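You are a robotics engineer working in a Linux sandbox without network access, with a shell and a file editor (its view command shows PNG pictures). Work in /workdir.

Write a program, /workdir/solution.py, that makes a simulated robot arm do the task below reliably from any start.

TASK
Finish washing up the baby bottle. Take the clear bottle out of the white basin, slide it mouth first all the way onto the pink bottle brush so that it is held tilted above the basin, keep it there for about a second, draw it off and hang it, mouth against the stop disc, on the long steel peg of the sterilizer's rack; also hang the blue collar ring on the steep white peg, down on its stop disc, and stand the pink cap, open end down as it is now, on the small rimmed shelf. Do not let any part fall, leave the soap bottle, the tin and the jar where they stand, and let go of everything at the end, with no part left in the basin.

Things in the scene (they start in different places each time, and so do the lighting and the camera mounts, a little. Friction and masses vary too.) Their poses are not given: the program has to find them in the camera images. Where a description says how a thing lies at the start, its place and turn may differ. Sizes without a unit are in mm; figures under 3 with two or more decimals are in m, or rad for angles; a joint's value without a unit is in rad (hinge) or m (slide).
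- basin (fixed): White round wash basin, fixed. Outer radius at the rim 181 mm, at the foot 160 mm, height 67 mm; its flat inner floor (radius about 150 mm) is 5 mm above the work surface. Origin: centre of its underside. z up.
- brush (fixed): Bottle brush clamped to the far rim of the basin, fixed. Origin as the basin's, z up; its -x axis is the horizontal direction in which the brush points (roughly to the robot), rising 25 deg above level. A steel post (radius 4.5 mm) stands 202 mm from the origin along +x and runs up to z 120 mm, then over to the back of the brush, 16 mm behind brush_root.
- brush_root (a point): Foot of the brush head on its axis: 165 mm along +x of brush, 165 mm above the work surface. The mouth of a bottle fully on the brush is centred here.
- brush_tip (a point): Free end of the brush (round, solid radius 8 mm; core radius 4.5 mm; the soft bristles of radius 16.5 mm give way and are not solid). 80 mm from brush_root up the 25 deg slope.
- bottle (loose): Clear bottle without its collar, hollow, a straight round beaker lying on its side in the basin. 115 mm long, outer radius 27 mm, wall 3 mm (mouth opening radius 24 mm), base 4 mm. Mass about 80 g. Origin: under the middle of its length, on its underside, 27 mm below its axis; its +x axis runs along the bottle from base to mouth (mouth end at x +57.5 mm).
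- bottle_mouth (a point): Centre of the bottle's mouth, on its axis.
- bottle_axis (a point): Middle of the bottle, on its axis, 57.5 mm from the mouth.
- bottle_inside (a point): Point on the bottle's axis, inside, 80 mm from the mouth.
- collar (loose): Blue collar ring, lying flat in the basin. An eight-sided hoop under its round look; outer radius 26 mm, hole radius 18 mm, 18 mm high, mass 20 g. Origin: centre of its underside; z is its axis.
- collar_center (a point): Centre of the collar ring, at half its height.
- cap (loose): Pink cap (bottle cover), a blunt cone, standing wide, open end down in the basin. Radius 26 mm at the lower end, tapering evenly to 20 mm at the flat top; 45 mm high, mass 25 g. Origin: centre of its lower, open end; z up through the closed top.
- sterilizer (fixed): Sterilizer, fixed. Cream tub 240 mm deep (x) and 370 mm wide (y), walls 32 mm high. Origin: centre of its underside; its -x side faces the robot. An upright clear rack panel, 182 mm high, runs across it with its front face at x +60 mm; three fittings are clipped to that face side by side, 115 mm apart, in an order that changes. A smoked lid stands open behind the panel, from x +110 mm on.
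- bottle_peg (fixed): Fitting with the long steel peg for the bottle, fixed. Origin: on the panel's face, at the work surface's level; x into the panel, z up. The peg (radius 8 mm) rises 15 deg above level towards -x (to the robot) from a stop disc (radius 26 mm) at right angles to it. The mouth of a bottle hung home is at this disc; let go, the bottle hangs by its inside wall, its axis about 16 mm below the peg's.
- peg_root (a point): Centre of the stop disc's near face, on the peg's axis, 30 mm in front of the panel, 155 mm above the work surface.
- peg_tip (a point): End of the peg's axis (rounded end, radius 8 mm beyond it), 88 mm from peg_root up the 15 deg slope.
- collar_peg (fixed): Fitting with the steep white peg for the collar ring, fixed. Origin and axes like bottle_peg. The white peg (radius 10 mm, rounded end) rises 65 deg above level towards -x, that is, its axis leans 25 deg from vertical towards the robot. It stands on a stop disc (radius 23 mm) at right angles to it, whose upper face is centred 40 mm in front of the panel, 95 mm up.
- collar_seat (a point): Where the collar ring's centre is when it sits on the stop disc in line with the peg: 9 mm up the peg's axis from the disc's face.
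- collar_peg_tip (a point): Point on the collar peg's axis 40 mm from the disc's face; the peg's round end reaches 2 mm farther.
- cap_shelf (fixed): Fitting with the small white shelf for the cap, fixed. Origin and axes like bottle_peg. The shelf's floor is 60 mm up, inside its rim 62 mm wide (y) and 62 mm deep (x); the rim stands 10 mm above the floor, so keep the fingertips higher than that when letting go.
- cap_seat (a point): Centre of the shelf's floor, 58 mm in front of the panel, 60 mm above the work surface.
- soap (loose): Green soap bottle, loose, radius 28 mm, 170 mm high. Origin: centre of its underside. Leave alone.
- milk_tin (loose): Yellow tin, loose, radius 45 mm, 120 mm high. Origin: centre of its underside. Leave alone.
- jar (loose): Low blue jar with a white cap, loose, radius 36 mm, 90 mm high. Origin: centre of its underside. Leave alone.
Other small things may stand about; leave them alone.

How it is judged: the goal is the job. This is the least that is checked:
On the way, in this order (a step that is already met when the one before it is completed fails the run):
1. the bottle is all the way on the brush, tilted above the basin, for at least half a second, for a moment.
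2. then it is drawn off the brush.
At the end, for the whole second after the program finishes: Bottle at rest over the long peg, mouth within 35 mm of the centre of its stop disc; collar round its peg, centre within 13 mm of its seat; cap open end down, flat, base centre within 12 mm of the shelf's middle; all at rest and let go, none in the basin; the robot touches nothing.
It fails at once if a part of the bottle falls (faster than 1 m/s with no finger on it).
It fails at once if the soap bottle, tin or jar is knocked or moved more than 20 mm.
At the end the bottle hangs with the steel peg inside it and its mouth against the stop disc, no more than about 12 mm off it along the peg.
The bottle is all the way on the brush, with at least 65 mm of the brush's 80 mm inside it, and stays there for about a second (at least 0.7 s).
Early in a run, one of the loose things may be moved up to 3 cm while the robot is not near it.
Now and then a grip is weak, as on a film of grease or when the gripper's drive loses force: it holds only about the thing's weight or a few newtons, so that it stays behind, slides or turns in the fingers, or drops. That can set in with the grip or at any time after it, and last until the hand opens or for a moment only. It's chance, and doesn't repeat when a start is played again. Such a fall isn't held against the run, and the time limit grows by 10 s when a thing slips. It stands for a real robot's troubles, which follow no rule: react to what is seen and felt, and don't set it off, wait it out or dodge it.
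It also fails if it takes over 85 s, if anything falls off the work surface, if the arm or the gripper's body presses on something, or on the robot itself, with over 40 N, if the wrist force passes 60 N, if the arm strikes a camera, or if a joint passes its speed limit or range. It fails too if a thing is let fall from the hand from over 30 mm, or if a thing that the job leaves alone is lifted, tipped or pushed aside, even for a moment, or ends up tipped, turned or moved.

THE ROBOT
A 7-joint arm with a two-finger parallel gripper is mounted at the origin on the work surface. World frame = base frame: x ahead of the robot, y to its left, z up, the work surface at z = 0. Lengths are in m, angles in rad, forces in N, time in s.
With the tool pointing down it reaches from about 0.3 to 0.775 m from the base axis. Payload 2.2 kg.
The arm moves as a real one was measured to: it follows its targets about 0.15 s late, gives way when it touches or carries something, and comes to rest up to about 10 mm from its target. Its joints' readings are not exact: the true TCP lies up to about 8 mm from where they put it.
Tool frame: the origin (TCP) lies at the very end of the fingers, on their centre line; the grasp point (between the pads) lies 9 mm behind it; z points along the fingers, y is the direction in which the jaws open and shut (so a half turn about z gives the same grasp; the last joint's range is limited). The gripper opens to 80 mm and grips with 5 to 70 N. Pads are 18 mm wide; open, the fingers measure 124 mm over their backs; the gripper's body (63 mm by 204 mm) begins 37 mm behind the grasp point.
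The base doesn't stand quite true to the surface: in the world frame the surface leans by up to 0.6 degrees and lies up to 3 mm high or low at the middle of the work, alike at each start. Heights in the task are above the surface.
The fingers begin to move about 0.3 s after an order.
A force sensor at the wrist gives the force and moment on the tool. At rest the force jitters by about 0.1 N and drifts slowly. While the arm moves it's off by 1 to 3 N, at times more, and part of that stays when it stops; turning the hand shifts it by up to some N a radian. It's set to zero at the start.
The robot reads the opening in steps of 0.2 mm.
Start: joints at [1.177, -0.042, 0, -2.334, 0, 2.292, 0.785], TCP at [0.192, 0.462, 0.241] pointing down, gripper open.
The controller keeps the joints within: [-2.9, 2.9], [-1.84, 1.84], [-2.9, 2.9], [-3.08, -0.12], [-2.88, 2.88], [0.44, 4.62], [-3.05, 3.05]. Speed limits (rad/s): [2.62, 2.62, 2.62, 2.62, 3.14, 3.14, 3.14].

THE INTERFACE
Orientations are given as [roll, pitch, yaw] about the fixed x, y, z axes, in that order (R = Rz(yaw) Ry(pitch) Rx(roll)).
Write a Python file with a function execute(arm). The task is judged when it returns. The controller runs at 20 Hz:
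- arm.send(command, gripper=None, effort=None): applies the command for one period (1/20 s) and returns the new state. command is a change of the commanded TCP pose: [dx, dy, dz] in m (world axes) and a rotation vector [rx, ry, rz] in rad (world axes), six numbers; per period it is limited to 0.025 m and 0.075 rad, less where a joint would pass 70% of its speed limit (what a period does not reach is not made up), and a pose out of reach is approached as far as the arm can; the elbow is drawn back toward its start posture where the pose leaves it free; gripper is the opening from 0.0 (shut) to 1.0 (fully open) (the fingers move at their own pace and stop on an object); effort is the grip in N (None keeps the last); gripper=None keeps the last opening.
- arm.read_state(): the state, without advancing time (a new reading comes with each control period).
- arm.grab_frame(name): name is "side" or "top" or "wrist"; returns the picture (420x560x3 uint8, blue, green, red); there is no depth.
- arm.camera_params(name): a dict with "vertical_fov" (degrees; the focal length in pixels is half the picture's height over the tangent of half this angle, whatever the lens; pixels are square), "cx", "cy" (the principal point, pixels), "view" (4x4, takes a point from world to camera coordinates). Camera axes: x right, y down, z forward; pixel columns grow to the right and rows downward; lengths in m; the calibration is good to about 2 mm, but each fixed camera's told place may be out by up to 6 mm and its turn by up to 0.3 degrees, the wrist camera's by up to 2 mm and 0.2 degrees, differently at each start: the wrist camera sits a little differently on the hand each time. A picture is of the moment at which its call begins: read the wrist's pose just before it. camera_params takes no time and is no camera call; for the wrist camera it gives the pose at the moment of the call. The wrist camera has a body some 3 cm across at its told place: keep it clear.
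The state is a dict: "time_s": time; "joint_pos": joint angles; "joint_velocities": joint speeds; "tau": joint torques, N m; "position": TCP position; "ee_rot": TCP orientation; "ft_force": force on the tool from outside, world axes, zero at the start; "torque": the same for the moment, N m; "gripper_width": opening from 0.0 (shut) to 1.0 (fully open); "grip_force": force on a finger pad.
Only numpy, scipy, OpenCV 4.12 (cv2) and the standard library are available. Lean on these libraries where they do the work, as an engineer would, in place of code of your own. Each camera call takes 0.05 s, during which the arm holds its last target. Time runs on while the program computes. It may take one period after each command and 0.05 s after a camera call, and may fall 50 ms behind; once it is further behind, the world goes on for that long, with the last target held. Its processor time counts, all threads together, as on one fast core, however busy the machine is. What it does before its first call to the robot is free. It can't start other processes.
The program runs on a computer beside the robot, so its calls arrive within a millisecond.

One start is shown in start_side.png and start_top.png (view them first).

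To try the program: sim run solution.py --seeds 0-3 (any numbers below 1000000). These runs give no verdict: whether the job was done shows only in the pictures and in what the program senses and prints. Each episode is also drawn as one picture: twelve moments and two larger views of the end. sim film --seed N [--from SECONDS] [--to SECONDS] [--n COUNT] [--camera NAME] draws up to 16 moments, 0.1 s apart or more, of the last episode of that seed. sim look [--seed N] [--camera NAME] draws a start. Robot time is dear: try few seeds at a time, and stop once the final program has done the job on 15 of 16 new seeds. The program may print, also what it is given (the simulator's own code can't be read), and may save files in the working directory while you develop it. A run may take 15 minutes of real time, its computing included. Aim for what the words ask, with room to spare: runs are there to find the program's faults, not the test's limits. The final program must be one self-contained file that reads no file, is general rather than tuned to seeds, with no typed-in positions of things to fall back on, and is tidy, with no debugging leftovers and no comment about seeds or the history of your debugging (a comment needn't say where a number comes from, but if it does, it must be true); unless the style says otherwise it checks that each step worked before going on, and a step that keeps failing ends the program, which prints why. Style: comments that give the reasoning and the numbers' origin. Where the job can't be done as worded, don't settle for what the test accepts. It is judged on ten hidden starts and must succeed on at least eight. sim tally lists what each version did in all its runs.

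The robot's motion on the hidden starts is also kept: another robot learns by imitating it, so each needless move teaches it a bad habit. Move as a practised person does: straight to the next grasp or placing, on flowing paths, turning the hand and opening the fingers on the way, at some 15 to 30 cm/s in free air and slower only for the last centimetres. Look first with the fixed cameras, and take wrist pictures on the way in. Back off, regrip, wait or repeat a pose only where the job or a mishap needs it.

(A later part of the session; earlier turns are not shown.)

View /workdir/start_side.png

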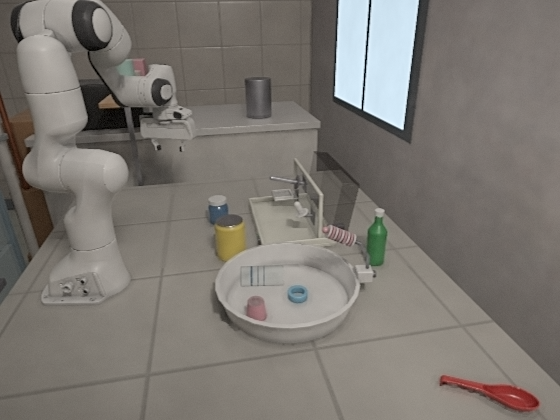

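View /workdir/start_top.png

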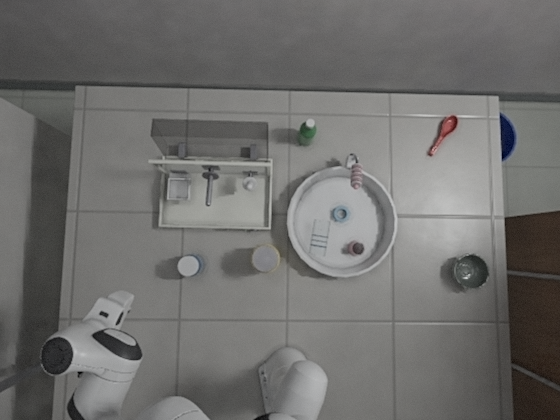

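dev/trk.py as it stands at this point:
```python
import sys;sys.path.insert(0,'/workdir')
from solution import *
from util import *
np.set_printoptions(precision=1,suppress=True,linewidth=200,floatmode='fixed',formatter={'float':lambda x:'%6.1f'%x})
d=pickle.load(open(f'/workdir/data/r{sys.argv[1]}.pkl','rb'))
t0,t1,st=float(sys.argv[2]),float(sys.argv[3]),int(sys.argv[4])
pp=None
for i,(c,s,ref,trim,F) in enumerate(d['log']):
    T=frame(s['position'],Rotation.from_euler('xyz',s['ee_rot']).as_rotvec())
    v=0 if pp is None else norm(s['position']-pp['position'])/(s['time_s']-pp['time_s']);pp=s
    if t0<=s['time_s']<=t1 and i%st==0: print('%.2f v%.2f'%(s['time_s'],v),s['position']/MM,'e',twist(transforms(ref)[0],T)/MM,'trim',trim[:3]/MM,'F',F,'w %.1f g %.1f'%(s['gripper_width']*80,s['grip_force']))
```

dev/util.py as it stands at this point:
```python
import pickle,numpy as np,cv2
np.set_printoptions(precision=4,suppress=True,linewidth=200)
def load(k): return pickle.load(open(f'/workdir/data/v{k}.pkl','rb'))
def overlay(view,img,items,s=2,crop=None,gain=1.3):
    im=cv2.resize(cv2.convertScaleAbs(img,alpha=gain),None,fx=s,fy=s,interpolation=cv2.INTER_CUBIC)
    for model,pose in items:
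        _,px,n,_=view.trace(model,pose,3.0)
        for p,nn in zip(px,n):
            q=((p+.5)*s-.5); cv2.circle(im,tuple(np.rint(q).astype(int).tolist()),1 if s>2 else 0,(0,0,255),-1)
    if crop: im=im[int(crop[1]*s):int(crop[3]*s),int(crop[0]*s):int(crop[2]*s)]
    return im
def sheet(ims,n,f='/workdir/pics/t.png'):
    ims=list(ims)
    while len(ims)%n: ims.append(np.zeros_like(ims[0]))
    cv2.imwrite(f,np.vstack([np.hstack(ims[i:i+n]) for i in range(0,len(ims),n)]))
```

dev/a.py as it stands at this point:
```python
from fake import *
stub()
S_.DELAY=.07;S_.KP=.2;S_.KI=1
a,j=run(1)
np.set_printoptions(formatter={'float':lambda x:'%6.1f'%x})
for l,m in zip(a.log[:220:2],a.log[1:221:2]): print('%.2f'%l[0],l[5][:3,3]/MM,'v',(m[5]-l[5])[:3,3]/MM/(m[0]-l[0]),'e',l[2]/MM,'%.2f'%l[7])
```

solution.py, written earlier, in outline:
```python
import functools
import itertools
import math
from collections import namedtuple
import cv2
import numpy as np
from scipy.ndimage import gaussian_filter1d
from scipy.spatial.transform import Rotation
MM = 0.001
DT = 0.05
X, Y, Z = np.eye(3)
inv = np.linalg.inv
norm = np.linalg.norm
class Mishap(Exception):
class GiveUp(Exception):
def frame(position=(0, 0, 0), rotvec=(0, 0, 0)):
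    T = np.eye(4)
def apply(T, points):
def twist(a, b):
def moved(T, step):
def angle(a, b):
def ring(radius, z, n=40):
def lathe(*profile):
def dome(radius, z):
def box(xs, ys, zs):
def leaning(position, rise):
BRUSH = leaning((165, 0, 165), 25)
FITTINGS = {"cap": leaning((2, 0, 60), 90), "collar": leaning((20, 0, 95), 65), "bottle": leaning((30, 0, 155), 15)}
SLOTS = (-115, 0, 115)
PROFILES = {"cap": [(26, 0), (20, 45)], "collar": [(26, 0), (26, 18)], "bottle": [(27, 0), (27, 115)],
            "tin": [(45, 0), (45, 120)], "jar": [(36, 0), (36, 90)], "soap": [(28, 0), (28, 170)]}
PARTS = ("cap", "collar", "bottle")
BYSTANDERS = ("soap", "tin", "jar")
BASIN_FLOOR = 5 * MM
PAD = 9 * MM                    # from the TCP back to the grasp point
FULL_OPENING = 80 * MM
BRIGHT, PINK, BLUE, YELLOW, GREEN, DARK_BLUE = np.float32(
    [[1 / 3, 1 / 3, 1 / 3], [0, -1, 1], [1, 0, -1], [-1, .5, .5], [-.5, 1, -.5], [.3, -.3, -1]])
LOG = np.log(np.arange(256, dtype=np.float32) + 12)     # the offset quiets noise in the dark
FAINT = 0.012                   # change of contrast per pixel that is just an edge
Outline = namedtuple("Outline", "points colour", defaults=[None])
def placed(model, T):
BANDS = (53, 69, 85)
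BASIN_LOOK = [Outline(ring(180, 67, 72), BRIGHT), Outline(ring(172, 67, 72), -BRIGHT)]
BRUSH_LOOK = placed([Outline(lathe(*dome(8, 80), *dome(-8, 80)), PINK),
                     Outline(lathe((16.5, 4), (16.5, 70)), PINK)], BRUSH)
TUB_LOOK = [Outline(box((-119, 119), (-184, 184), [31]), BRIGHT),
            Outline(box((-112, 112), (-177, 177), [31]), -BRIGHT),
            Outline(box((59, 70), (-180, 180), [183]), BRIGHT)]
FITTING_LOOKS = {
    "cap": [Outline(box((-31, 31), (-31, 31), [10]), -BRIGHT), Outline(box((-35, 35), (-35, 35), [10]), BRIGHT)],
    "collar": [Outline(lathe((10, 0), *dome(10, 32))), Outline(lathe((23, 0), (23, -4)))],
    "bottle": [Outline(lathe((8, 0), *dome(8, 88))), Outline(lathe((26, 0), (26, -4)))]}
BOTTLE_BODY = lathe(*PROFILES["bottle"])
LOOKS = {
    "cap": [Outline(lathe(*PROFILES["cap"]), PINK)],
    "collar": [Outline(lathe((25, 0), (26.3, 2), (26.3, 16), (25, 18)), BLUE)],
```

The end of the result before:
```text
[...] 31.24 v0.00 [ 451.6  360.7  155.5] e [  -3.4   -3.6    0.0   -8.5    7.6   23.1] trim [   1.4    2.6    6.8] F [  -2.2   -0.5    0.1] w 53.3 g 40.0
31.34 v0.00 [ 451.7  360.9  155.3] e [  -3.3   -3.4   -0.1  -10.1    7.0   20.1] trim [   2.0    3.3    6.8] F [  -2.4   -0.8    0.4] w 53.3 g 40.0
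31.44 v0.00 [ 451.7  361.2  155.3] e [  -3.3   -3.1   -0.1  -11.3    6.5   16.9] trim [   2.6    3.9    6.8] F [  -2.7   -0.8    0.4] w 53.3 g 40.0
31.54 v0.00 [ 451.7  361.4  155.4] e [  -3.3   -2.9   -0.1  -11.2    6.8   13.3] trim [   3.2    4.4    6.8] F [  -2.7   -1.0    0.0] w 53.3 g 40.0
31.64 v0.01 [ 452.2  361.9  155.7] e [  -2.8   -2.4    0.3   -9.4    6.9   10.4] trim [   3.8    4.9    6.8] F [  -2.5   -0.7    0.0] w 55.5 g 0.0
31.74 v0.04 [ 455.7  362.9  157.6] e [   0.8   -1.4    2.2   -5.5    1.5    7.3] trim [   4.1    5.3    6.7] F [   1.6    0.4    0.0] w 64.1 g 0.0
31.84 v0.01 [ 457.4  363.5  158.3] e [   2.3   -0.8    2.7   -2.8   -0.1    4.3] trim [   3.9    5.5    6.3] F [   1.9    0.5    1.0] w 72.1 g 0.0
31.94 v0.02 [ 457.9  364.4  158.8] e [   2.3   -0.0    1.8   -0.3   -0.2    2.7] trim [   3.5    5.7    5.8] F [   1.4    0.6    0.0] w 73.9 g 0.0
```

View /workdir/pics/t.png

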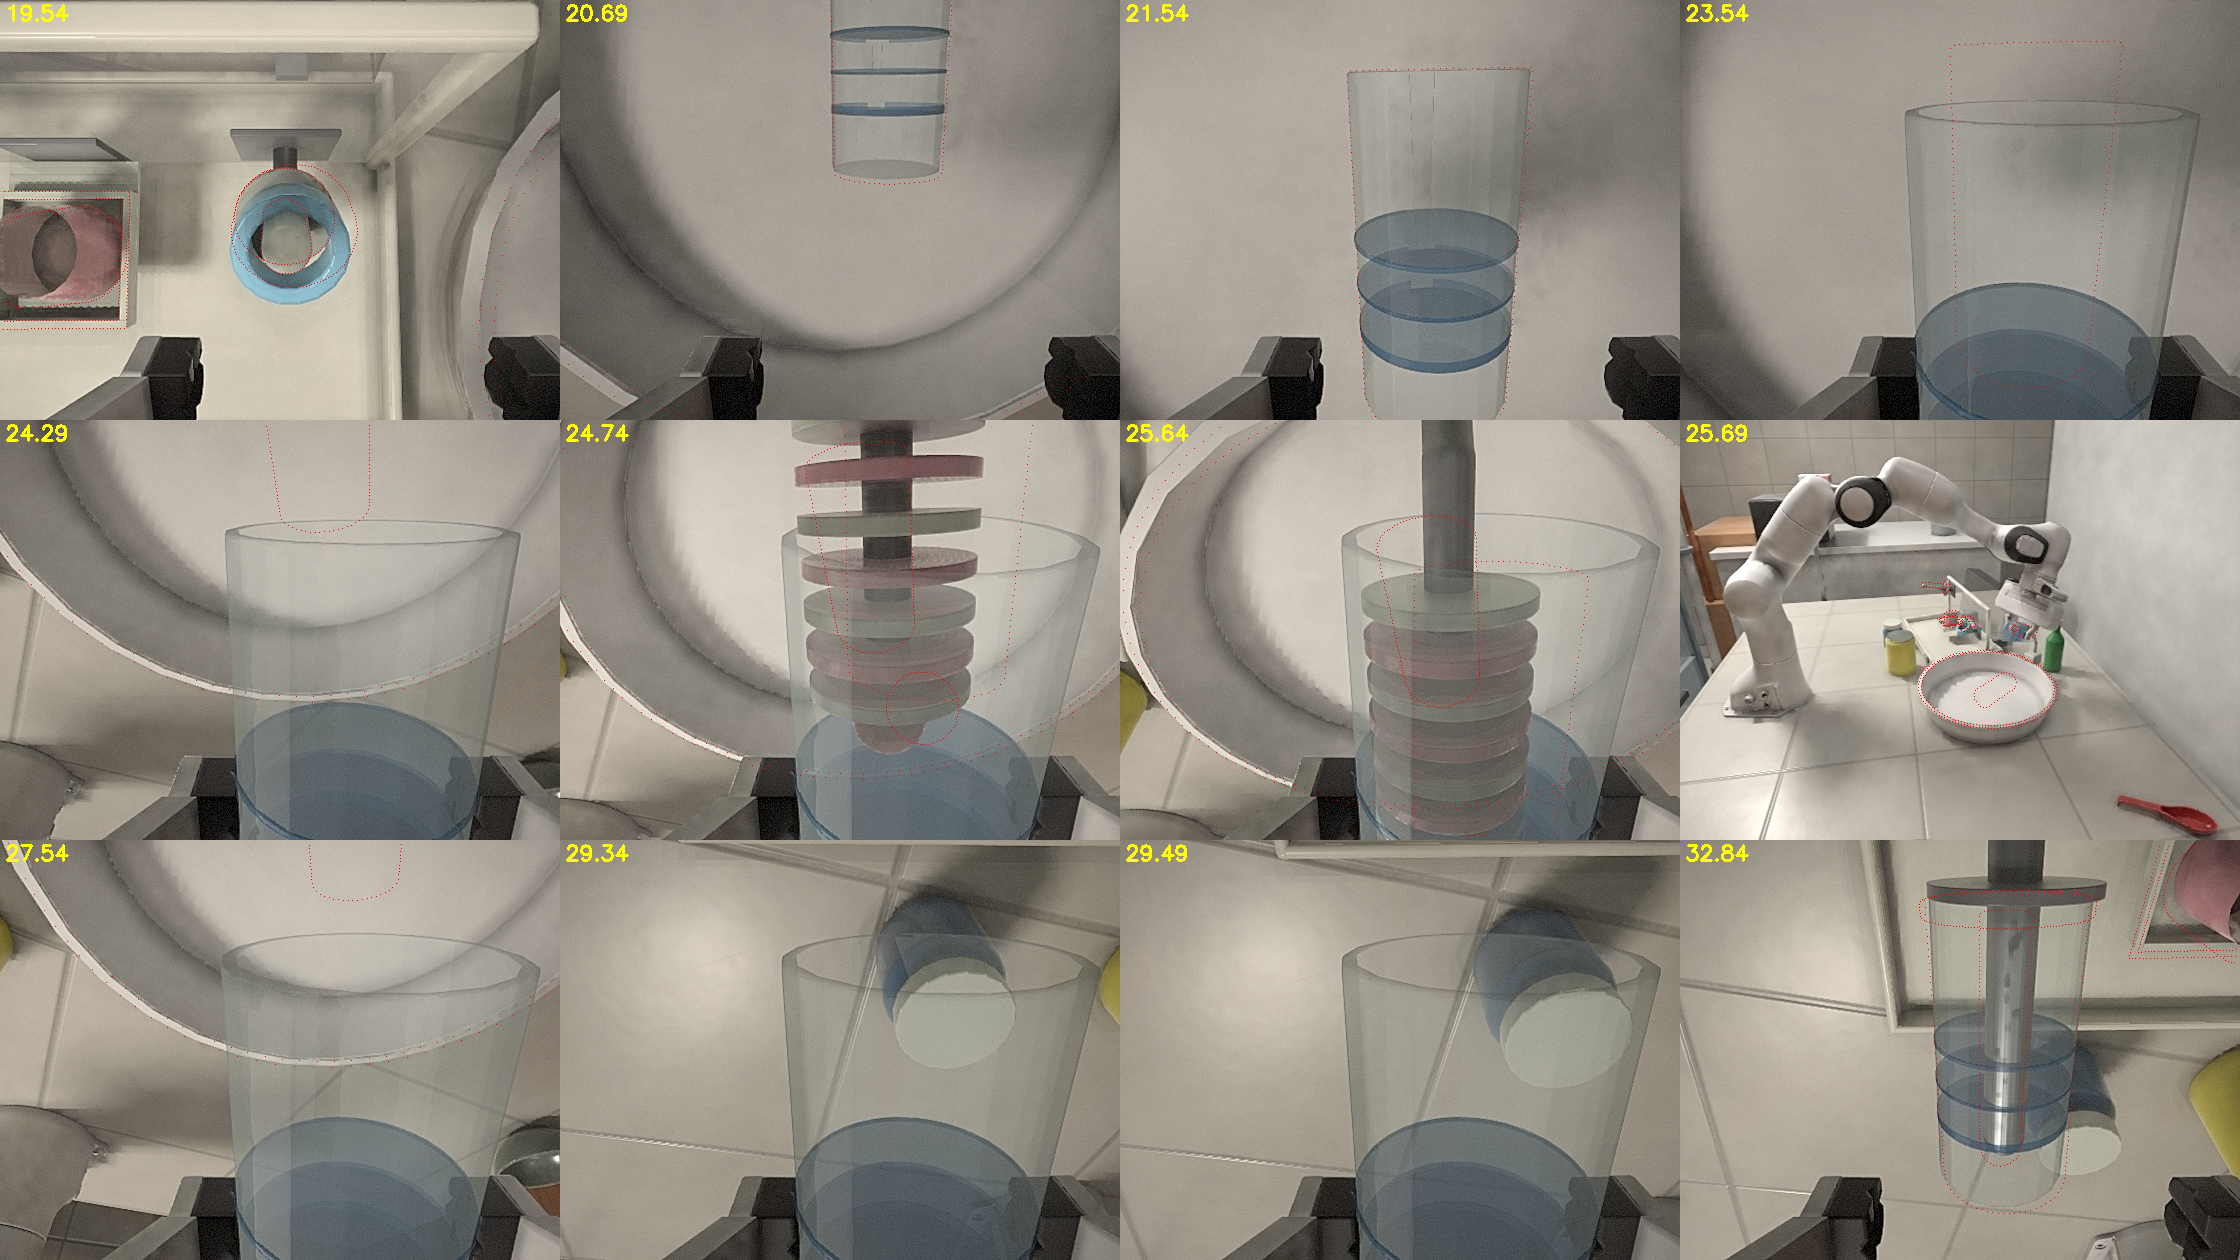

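```bash
cd /workdir; python3 dev/trk.py 1 22.7 26 1; cat > dev/a.py <<'E'
import sys;sys.path.insert(0,'/workdir')
from solution import *
from util import *
d=pickle.load(open(f'/workdir/data/r1.pkl','rb'))
for l in d['log']:
    s=l[1]
    if 23.8<s['time_s']<25: print('%.2f'%s['time_s'],s['ft_force'],s['torque'],s['joint_pos'])
E
python3 dev/a.py
```

```text
22.74 v0.01 [ 571.0 -127.1   28.4] e [   1.4   -0.2    0.7   -2.7   -2.5   -8.7] trim [   2.4   -0.9   -0.0] F [   0.2   -0.2    0.2] w 63.3 g 0.0
22.79 v0.01 [ 570.8 -127.0   28.0] e [   1.2   -0.1    0.3   -2.4   -2.0   -8.8] trim [   2.2   -0.9   -0.1] F [   0.1   -0.2   -0.2] w 58.3 g 0.0
22.84 v0.00 [ 570.8 -127.0   27.9] e [   1.1   -0.1    0.2   -2.1   -1.8   -8.9] trim [   2.1   -0.9   -0.1] F [   0.2    0.0   -0.0] w 53.7 g 36.9
22.89 v0.00 [ 570.7 -127.0   27.9] e [   1.1   -0.1    0.1   -1.9   -1.8   -9.0] trim [   2.0   -0.9   -0.1] F [  -0.5    0.0    0.7] w 53.3 g 40.0
22.94 v0.00 [ 570.7 -127.0   27.8] e [   1.1   -0.1   -0.1   -1.7   -1.8   -9.1] trim [   1.9   -0.9   -0.1] F [   0.3    0.2    0.6] w 53.3 g 40.0
22.99 v0.00 [ 570.8 -127.0   27.9] e [   1.1   -0.1   -0.5   -1.6   -1.9   -9.1] trim [   1.8   -0.9   -0.1] F [   0.2    0.2    0.7] w 53.3 g 40.0
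23.04 v0.01 [ 571.0 -127.0   28.0] e [   1.4   -0.1   -1.4   -1.7   -2.3   -9.1] trim [   1.7   -0.9   -0.1] F [  -0.2    0.1    0.7] w 53.3 g 40.0
23.09 v0.02 [ 571.9 -127.1   28.8] e [   2.2   -0.2   -2.4   -1.9   -4.2   -9.0] trim [   1.6   -0.8    0.1] F [  -0.2    0.2   -1.2] w 53.3 g 40.0
23.14 v0.07 [ 573.7 -127.3   31.5] e [   4.1   -0.5   -2.6   -2.5   -9.4   -8.9] trim [   1.4   -0.8    0.3] F [  -0.5    0.6   -2.6] w 53.3 g 40.0
23.19 v0.12 [ 576.4 -127.7   36.9] e [   6.9   -0.8   -1.3   -3.3  -18.4   -8.9] trim [   1.0   -0.8    0.5] F [  -0.2   -0.1   -3.0] w 53.3 g 40.0
23.24 v0.16 [ 578.8 -128.0   44.3] e [   9.4   -1.2    0.8   -3.9  -25.2   -8.7] trim [   0.4   -0.7    0.6] F [   0.8   -0.1   -2.1] w 53.3 g 40.0
23.29 v0.17 [ 579.6 -128.2   52.6] e [  10.7   -1.4    3.1   -3.5  -26.8   -8.2] trim [  -0.4   -0.6    0.6] F [   0.6   -0.2   -1.0] w 53.3 g 40.0
23.34 v0.18 [ 578.3 -128.1   61.3] e [  10.7   -1.5    5.1   -1.9  -24.5   -7.7] trim [  -1.4   -0.5    0.3] F [   0.9   -0.3   -0.3] w 53.3 g 40.0
23.39 v0.18 [ 574.9 -127.7   69.7] e [   9.4   -1.3    6.3    1.1  -19.8   -7.6] trim [  -2.4   -0.3   -0.2] F [   0.0   -0.2   -0.3] w 53.3 g 40.0
23.44 v0.19 [ 569.3 -126.9   77.4] e [   7.3   -0.9    6.5    6.0  -13.9   -7.8] trim [  -3.2   -0.2   -0.8] F [   0.5   -0.2   -0.1] w 53.3 g 40.0
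23.49 v0.21 [ 561.7 -125.9   84.7] e [   4.7   -0.4    5.7   12.2   -7.6   -6.4] trim [  -3.9   -0.1   -1.3] F [   0.6   -0.1   -0.5] w 53.3 g 40.0
23.54 v0.23 [ 552.7 -124.5   92.0] e [   1.9    0.4    4.4   18.7   -1.2   -0.8] trim [  -4.3   -0.1   -1.9] F [   0.8   -1.6   -1.6] w 53.3 g 40.0
23.64 v0.26 [ 534.0 -121.6  109.3] e [  -6.6    2.7    7.3   25.3   20.2    6.0] trim [  -4.5   -0.1   -2.2] F [  -0.1    0.1   -1.2] w 53.3 g 40.0
23.69 v0.24 [ 527.4 -120.4  119.0] e [  -3.4    3.7    1.0   32.7   -1.1   16.2] trim [  -3.9   -0.4   -2.9] F [  -2.3    0.1   -1.1] w 53.3 g 40.0
23.74 v0.24 [ 521.3 -120.2  129.2] e [  -4.2    4.3   -0.5   34.8   -5.2   19.8] trim [  -3.6   -0.7   -3.0] F [  -0.4    0.5   -0.4] w 53.3 g 40.0
23.79 v0.27 [ 517.5 -121.6  142.2] e [  -4.0    3.6    0.3   31.9   -6.6   20.3] trim [  -3.2   -1.1   -3.0] F [  -1.8    0.0   -2.0] w 53.3 g 40.0
23.84 v0.33 [ 516.0 -124.4  158.3] e [  -2.6    1.9    3.6   26.3   -6.9   18.4] trim [  -2.8   -1.4   -3.0] F [  -1.2   -0.4   -1.4] w 53.3 g 40.0
23.89 v0.36 [ 515.7 -127.8  175.7] e [  -1.5   -0.2    8.3   19.6   -6.9   15.2] trim [  -2.6   -1.6   -3.3] F [  -0.9    0.0   -0.8] w 53.3 g 40.0
23.94 v0.35 [ 515.9 -131.6  192.7] e [  -1.2   -2.3   12.6   12.9   -6.7   10.9] trim [  -2.5   -1.6   -4.0] F [   0.3    0.3    0.3] w 53.3 g 40.0
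23.99 v0.30 [ 516.0 -135.1  207.2] e [  -2.7   -3.8   15.0    7.8   -4.3    6.1] trim [  -2.4   -1.4   -5.2] F [   0.8    0.3    1.9] w 53.3 g 40.0
24.04 v0.22 [ 516.0 -137.8  218.1] e [  -5.8   -4.5   14.7    4.6   -0.7    1.6] trim [  -2.1   -1.0   -6.5] F [   1.4    1.5    2.3] w 53.3 g 40.0
24.09 v0.15 [ 517.8 -139.9  225.4] e [  -8.6   -4.7   12.3    2.3    1.9   -1.8] trim [  -1.6   -0.6   -7.9] F [  -0.2    0.4    1.9] w 53.3 g 40.0
24.14 v0.11 [ 521.9 -141.2  229.1] e [ -10.0   -4.6    8.4    0.5    3.2   -3.6] trim [  -0.8   -0.2   -9.0] F [  -1.3   -0.0    1.8] w 53.3 g 40.0
24.19 v0.12 [ 527.9 -141.3  229.4] e [ -10.1   -4.1    3.5   -0.9    4.2   -4.0] trim [   0.1    0.2   -9.7] F [  -1.2   -0.1    1.9] w 53.3 g 40.0
24.24 v0.15 [ 535.0 -140.3  226.6] e [  -9.2   -3.4   -2.2   -3.1    5.3   -2.5] trim [   1.0    0.6  -10.0] F [   0.0   -1.0    2.0] w 53.3 g 40.0
24.29 v0.19 [ 542.6 -138.1  221.3] e [  -7.7   -2.6   -8.1   -6.7    5.6    0.6] trim [   1.8    0.9   -9.8] F [   0.7   -1.1    1.1] w 53.3 g 40.0
24.39 v0.21 [ 558.1 -131.2  208.6] e [  -1.0    1.0  -18.9  -15.8    4.5    8.0] trim [   2.5    1.1   -9.1] F [   1.3   -0.7    0.5] w 53.3 g 40.0
24.44 v0.15 [ 563.2 -128.0  204.0] e [  -4.5   -0.1  -19.9  -19.6    8.0   10.6] trim [   2.6    1.0   -7.4] F [   0.6   -0.3   -1.9] w 53.3 g 40.0
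24.49 v0.08 [ 566.4 -126.2  202.0] e [  -6.8   -1.3  -19.0  -21.5   13.9   12.1] trim [   3.0    1.1   -5.6] F [  -6.9   -2.1    2.7] w 53.3 g 40.0
24.54 v0.16 [ 573.6 -123.0  202.5] e [  -5.2   -1.1  -15.6  -19.6    4.4   13.4] trim [   3.6    1.2   -3.9] F [  -7.1    0.2    2.7] w 53.3 g 40.0
24.59 v0.21 [ 582.9 -118.7  204.0] e [  -1.4    0.1  -11.2  -16.6  -11.1   11.6] trim [   4.1    1.3   -2.5] F [  -0.8   -0.6   -1.9] w 53.3 g 40.0
24.64 v0.21 [ 592.1 -114.1  204.8] e [   2.3    1.6   -7.4  -11.3  -25.4    8.7] trim [   4.2    1.3   -1.5] F [  -0.6   -0.3   -0.2] w 53.3 g 40.0
24.69 v0.18 [ 599.8 -109.3  204.2] e [   4.4    3.3   -5.0   -4.4  -33.4    4.6] trim [   4.0    1.1   -0.8] F [   0.7    0.5   -0.1] w 53.3 g 40.0
24.74 v0.16 [ 605.9 -104.8  202.1] e [   5.0    4.9   -4.2    2.8  -35.2    0.1] trim [   3.6    0.8   -0.4] F [   0.9    0.7    0.2] w 53.3 g 40.0
24.84 v0.14 [ 615.0  -97.5  194.7] e [   6.2    7.7   -7.3   12.6  -27.6   -7.2] trim [   3.1    0.4   -0.0] F [   1.2    0.9   -0.3] w 53.3 g 40.0
24.89 v0.11 [ 618.4  -95.6  190.8] e [   2.2    5.5   -7.3   13.7  -22.1   -9.0] trim [   2.6   -0.3    0.6] F [   0.3    0.8   -0.5] w 53.3 g 40.0
24.94 v0.09 [ 621.6  -94.4  187.6] e [   0.9    4.3   -8.1   13.7  -17.3  -10.2] trim [   2.4   -0.8    1.3] F [   0.4    0.4   -1.4] w 53.3 g 40.0
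24.99 v0.08 [ 625.1  -93.2  185.5] e [   0.4    3.3   -8.1   13.1  -14.0  -10.5] trim [   2.3   -1.2    2.0] F [   0.0    0.2   -1.5] w 53.3 g 40.0
25.04 v0.08 [ 628.6  -91.8  184.5] e [   0.4    2.7   -7.3   12.1  -11.8  -10.2] trim [   2.3   -1.5    2.8] F [   0.7   -0.3   -1.4] w 53.3 g 40.0
25.09 v0.07 [ 631.8  -90.2  184.1] e [   0.6    2.6   -6.0   11.3  -10.2   -9.4] trim [   2.2   -1.7    3.4] F [   0.1   -0.2   -0.5] w 53.3 g 40.0
25.14 v0.07 [ 634.6  -88.4  184.2] e [   0.7    2.8   -4.5   10.6   -8.9   -8.3] trim [   2.2   -1.9    4.0] F [   0.8   -0.0    0.0] w 53.3 g 40.0
25.19 v0.06 [ 636.9  -86.7  184.2] e [   0.6    3.3   -3.3   10.0   -7.4   -7.1] trim [   2.1   -2.2    4.4] F [   0.7    0.0    0.2] w 53.3 g 40.0
25.24 v0.05 [ 638.7  -85.3  184.1] e [   0.5    3.6   -2.4    9.2   -5.7   -6.0] trim [   2.1   -2.5    4.7] F [   0.4   -0.0   -0.0] w 53.3 g 40.0
25.29 v0.03 [ 639.9  -84.3  183.7] e [   0.2    3.8   -1.9    8.3   -3.8   -5.1] trim [   2.0   -2.8    4.9] F [   0.1    0.1    0.1] w 53.3 g 40.0
25.34 v0.02 [ 640.6  -83.8  183.3] e [  -0.1    3.7   -1.8    7.8   -1.7   -4.8] trim [   2.0   -3.2    5.1] F [   0.4    0.4    0.0] w 53.3 g 40.0
25.39 v0.01 [ 640.8  -83.8  182.9] e [  -0.5    3.5   -1.9    7.4    0.1   -5.0] trim [   2.0   -3.5    5.2] F [   0.0    0.3   -0.3] w 53.3 g 40.0
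25.44 v0.01 [ 640.8  -83.8  182.5] e [  -0.8    3.3   -2.1    7.2    1.5   -5.3] trim [   2.0   -3.8    5.4] F [  -0.4   -0.0   -0.3] w 53.3 g 40.0
25.49 v0.00 [ 640.7  -83.8  182.3] e [  -1.0    3.2   -2.2    7.2    2.4   -5.4] trim [   2.1   -4.1    5.6] F [  -0.2   -0.1   -0.1] w 53.3 g 40.0
25.54 v0.00 [ 640.7  -83.8  182.2] e [  -1.1    3.1   -2.3    7.1    2.7   -5.5] trim [   2.2   -4.4    5.8] F [  -0.1   -0.2   -0.4] w 53.3 g 40.0
25.59 v0.00 [ 640.7  -83.8  182.1] e [  -1.1    3.1   -2.4    7.1    2.8   -5.5] trim [   2.3   -4.7    6.0] F [  -0.1   -0.1   -0.4] w 53.3 g 40.0
25.64 v0.00 [ 640.8  -83.9  182.1] e [  -1.1    3.0   -2.4    7.0    2.7   -5.6] trim [   2.4   -4.9    6.2] F [  -0.2    0.1   -0.2] w 53.3 g 40.0
25.79 v0.00 [ 641.1  -84.4  182.2] e [  -0.7    2.5   -2.3    6.3    1.9   -6.2] trim [   2.5   -5.2    6.4] F [  -0.0   -0.1   -0.1] w 53.3 g 40.0
25.84 v0.00 [ 641.2  -84.6  182.2] e [  -0.6    2.4   -2.3    6.1    1.7   -6.3] trim [   2.6   -5.4    6.6] F [   0.0    0.0   -0.2] w 53.3 g 40.0
25.89 v0.00 [ 641.2  -84.6  182.3] e [  -0.6    2.3   -2.2    6.1    1.6   -6.4] trim [   2.6   -5.7    6.8] F [   0.1    0.2   -0.1] w 53.3 g 40.0
25.94 v0.00 [ 641.3  -84.7  182.4] e [  -0.5    2.2   -2.1    6.0    1.4   -6.4] trim [   2.7   -5.9    7.0] F [  -0.1    0.2   -0.2] w 53.3 g 40.0
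25.99 v0.00 [ 641.3  -84.7  182.4] e [  -0.5    2.2   -2.1    5.9    1.3   -6.5] trim [   2.7   -6.1    7.2] F [  -0.0    0.1    0.1] w 53.3 g 40.0
23.84 [-1.3049  0.0031 -1.741 ] [ 0.2821 -0.1753 -0.0146] [-0.0652  0.239  -0.1302 -2.1899 -0.1777  2.3046  0.1322]
23.89 [-0.0529  0.2825 -0.566 ] [ 0.2579 -0.2527 -0.003 ] [-0.0579  0.2254 -0.1353 -2.1513 -0.1937  2.2173  0.1498]
23.94 [0.504  0.3181 1.146 ] [ 0.2129 -0.3385  0.0134] [-0.0518  0.218  -0.1395 -2.1078 -0.2076  2.1314  0.1651]
23.99 [1.1552 1.6471 1.7147] [ 0.1954 -0.3489  0.0039] [-0.0469  0.2181 -0.1425 -2.0632 -0.2186  2.0508  0.1776]
24.04 [-0.3934  0.5177  1.3819] [ 0.207  -0.3044 -0.0153] [-0.0434  0.2251 -0.1443 -2.021  -0.2268  1.9806  0.1878]
24.09 [-1.6085  0.1304  1.3553] [ 0.2058 -0.3164 -0.0255] [-0.0406  0.2402 -0.145  -1.9789 -0.2327  1.9231  0.1962]
24.14 [-1.5804  0.0536  1.6249] [ 0.2092 -0.3965 -0.0115] [-0.0378  0.2631 -0.145  -1.9361 -0.2361  1.8785  0.2028]
24.19 [-0.3708 -0.9535  1.8865] [ 0.2353 -0.4815 -0.0008] [-0.0342  0.2917 -0.145  -1.8943 -0.2369  1.8463  0.2081]
24.24 [ 0.3591 -1.1246  0.986 ] [ 0.2258 -0.565   0.0223] [-0.0292  0.3234 -0.145  -1.8562 -0.2369  1.8261  0.2133]
24.29 [ 1.0517 -0.7483  0.4905] [ 0.2707 -0.6142  0.0204] [-0.0229  0.3556 -0.1449 -1.8234 -0.2369  1.8167  0.2191]
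24.39 [ 0.4068 -0.3227 -2.0487] [ 0.4333 -0.774   0.0007] [-0.0104  0.4145 -0.1413 -1.7693 -0.2369  1.815   0.2332]
24.44 [-7.1403 -2.1569  2.5543] [ 0.0103  0.8669 -0.03  ] [-0.0051  0.4369 -0.1397 -1.7475 -0.2372  1.8094  0.2386]
24.49 [-7.3065  0.1121  2.546 ] [ 0.3828  0.8911 -0.0623] [-0.0023  0.4522 -0.1386 -1.7292 -0.2369  1.7997  0.2398]
24.54 [-1.1034 -0.7375 -2.1911] [ 0.3576 -0.4463 -0.0461] [-0.0009  0.4648 -0.1347 -1.707  -0.2322  1.7987  0.2418]
24.59 [-0.9056 -0.3822 -0.4819] [ 0.3467 -0.6034  0.0031] [-0.      0.4792 -0.1296 -1.6791 -0.2249  1.7987  0.2471]
24.64 [ 0.4543  0.4015 -0.3578] [ 0.3432 -0.68    0.0281] [ 0.0007  0.4954 -0.1244 -1.6496 -0.2153  1.7978  0.2518]
24.69 [ 0.6881  0.6916 -0.128 ] [ 0.3594 -0.665   0.0224] [ 0.0011  0.5134 -0.1194 -1.6207 -0.2045  1.7927  0.2558]
24.74 [ 1.0743  0.944  -0.6591] [ 0.355  -0.6379 -0.0015] [ 0.0015  0.5331 -0.1146 -1.5931 -0.194   1.7846  0.2592]
24.84 [ 0.2048  0.8908 -0.8982] [ 0.4077 -0.6892 -0.0213] [ 0.0023  0.5756 -0.1071 -1.5413 -0.1787  1.7648  0.2647]
24.89 [ 0.2627  0.5379 -1.8026] [ 0.3756 -0.6654 -0.0139] [ 0.003   0.5952 -0.1053 -1.5191 -0.1753  1.7558  0.2666]
24.94 [-0.0372  0.2788 -1.9999] [ 0.3461 -0.649   0.0011] [ 0.0036  0.6131 -0.1042 -1.4977 -0.1733  1.747   0.2678]
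24.99 [ 0.6291 -0.2559 -1.9859] [ 0.3276 -0.6674  0.0039] [ 0.0044  0.6295 -0.1031 -1.4758 -0.1722  1.7379  0.2687]
```

```bash
cd /workdir; sim film --seed 1 --from 18.2 --to 19.7 --n 12 --camera wrist
```

```bash
cd /workdir; cat > dev/a.py <<'E'
import sys;sys.path.insert(0,'/workdir')
from solution import *
from util import *
ims=[]
for k,t in((0,20.29),(1,19.54)):
  d=pickle.load(open(f'/workdir/data/r{k}.pkl','rb'))
  f=[f for f in d['frames'] if abs(f['state']['time_s']-t)<.03][0]
  v=View(f['cam'],f['img']);F=f['poses']['rack']@f['mounts']['collar']
  for rot in(0,.1):
    p,s=v.fit(LOOKS['collar'],F@frame((-.008,0,0)),(.004,.004,.004,rot,rot,rot),(16,10,6,4,3,2));o=inv(F)@p;print(s,o[:3,3],o[:3,2])
    c=v.project(p[:3,3]);ims.append(overlay(v,f['img'],[(LOOKS['collar']+[Outline(ring(18,18)),Outline(ring(25,18))],p)],4,(c[0]-100,c[1]-100,c[0]+100,c[1]+100)))
sheet(ims,2)
E
python3 dev/a.py
```

View /workdir/pics/t.png

```text
picture: /workdir/pics/part_0_1.png
```

```text
0.85714287 [-0.0073  0.0025 -0.0008] [0. 0. 1.]
0.85714287 [-0.0074  0.0024 -0.001 ] [0.0224 0.0143 0.9996]
0.90789473 [-0.009  -0.0022 -0.0006] [ 0. -0.  1.]
0.92105263 [-0.0092 -0.0021 -0.0007] [0.0232 0.0014 0.9997]
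```

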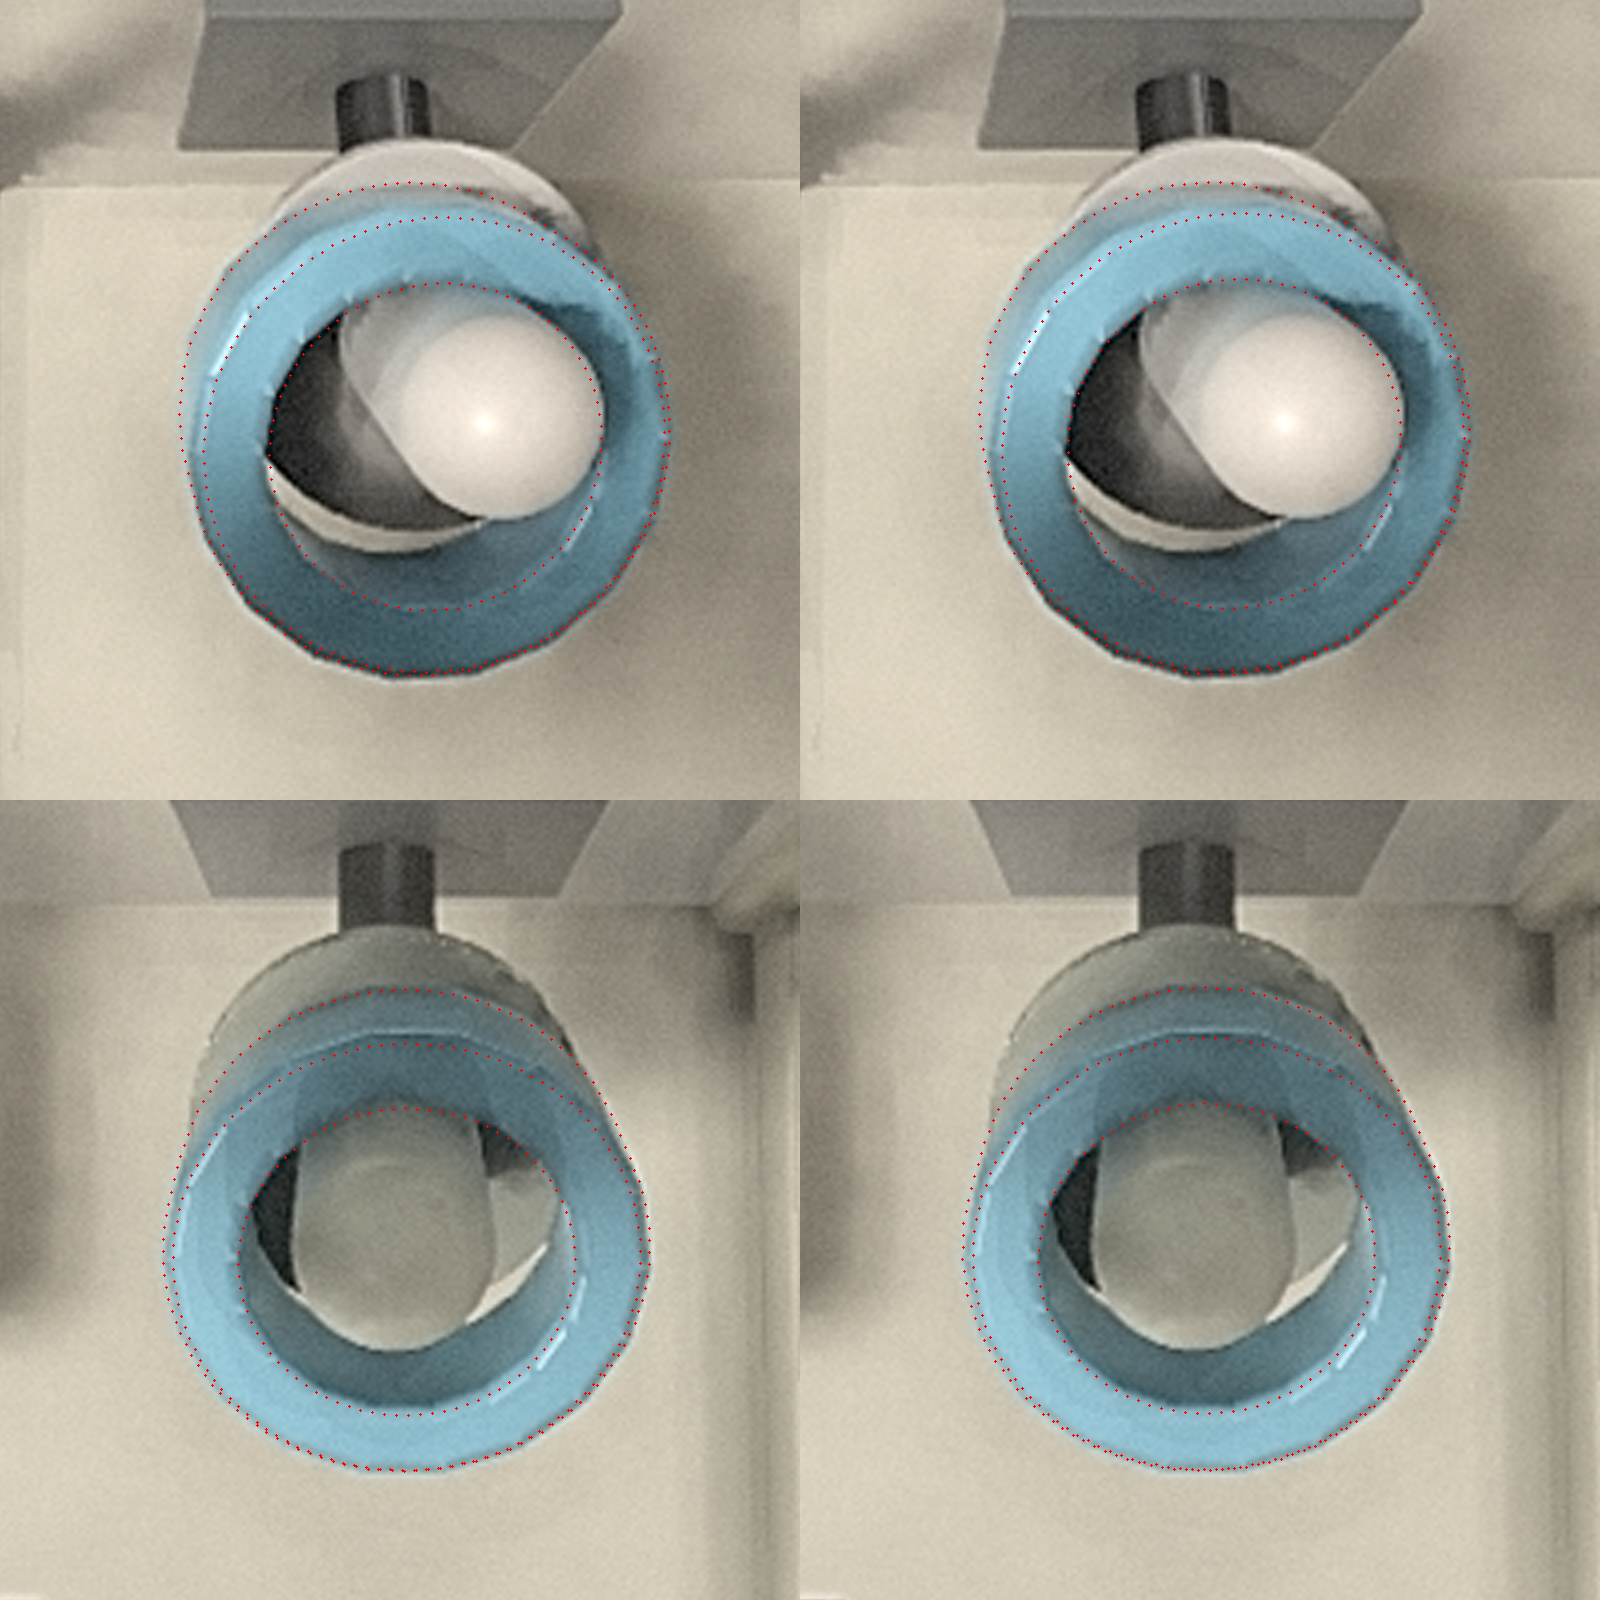

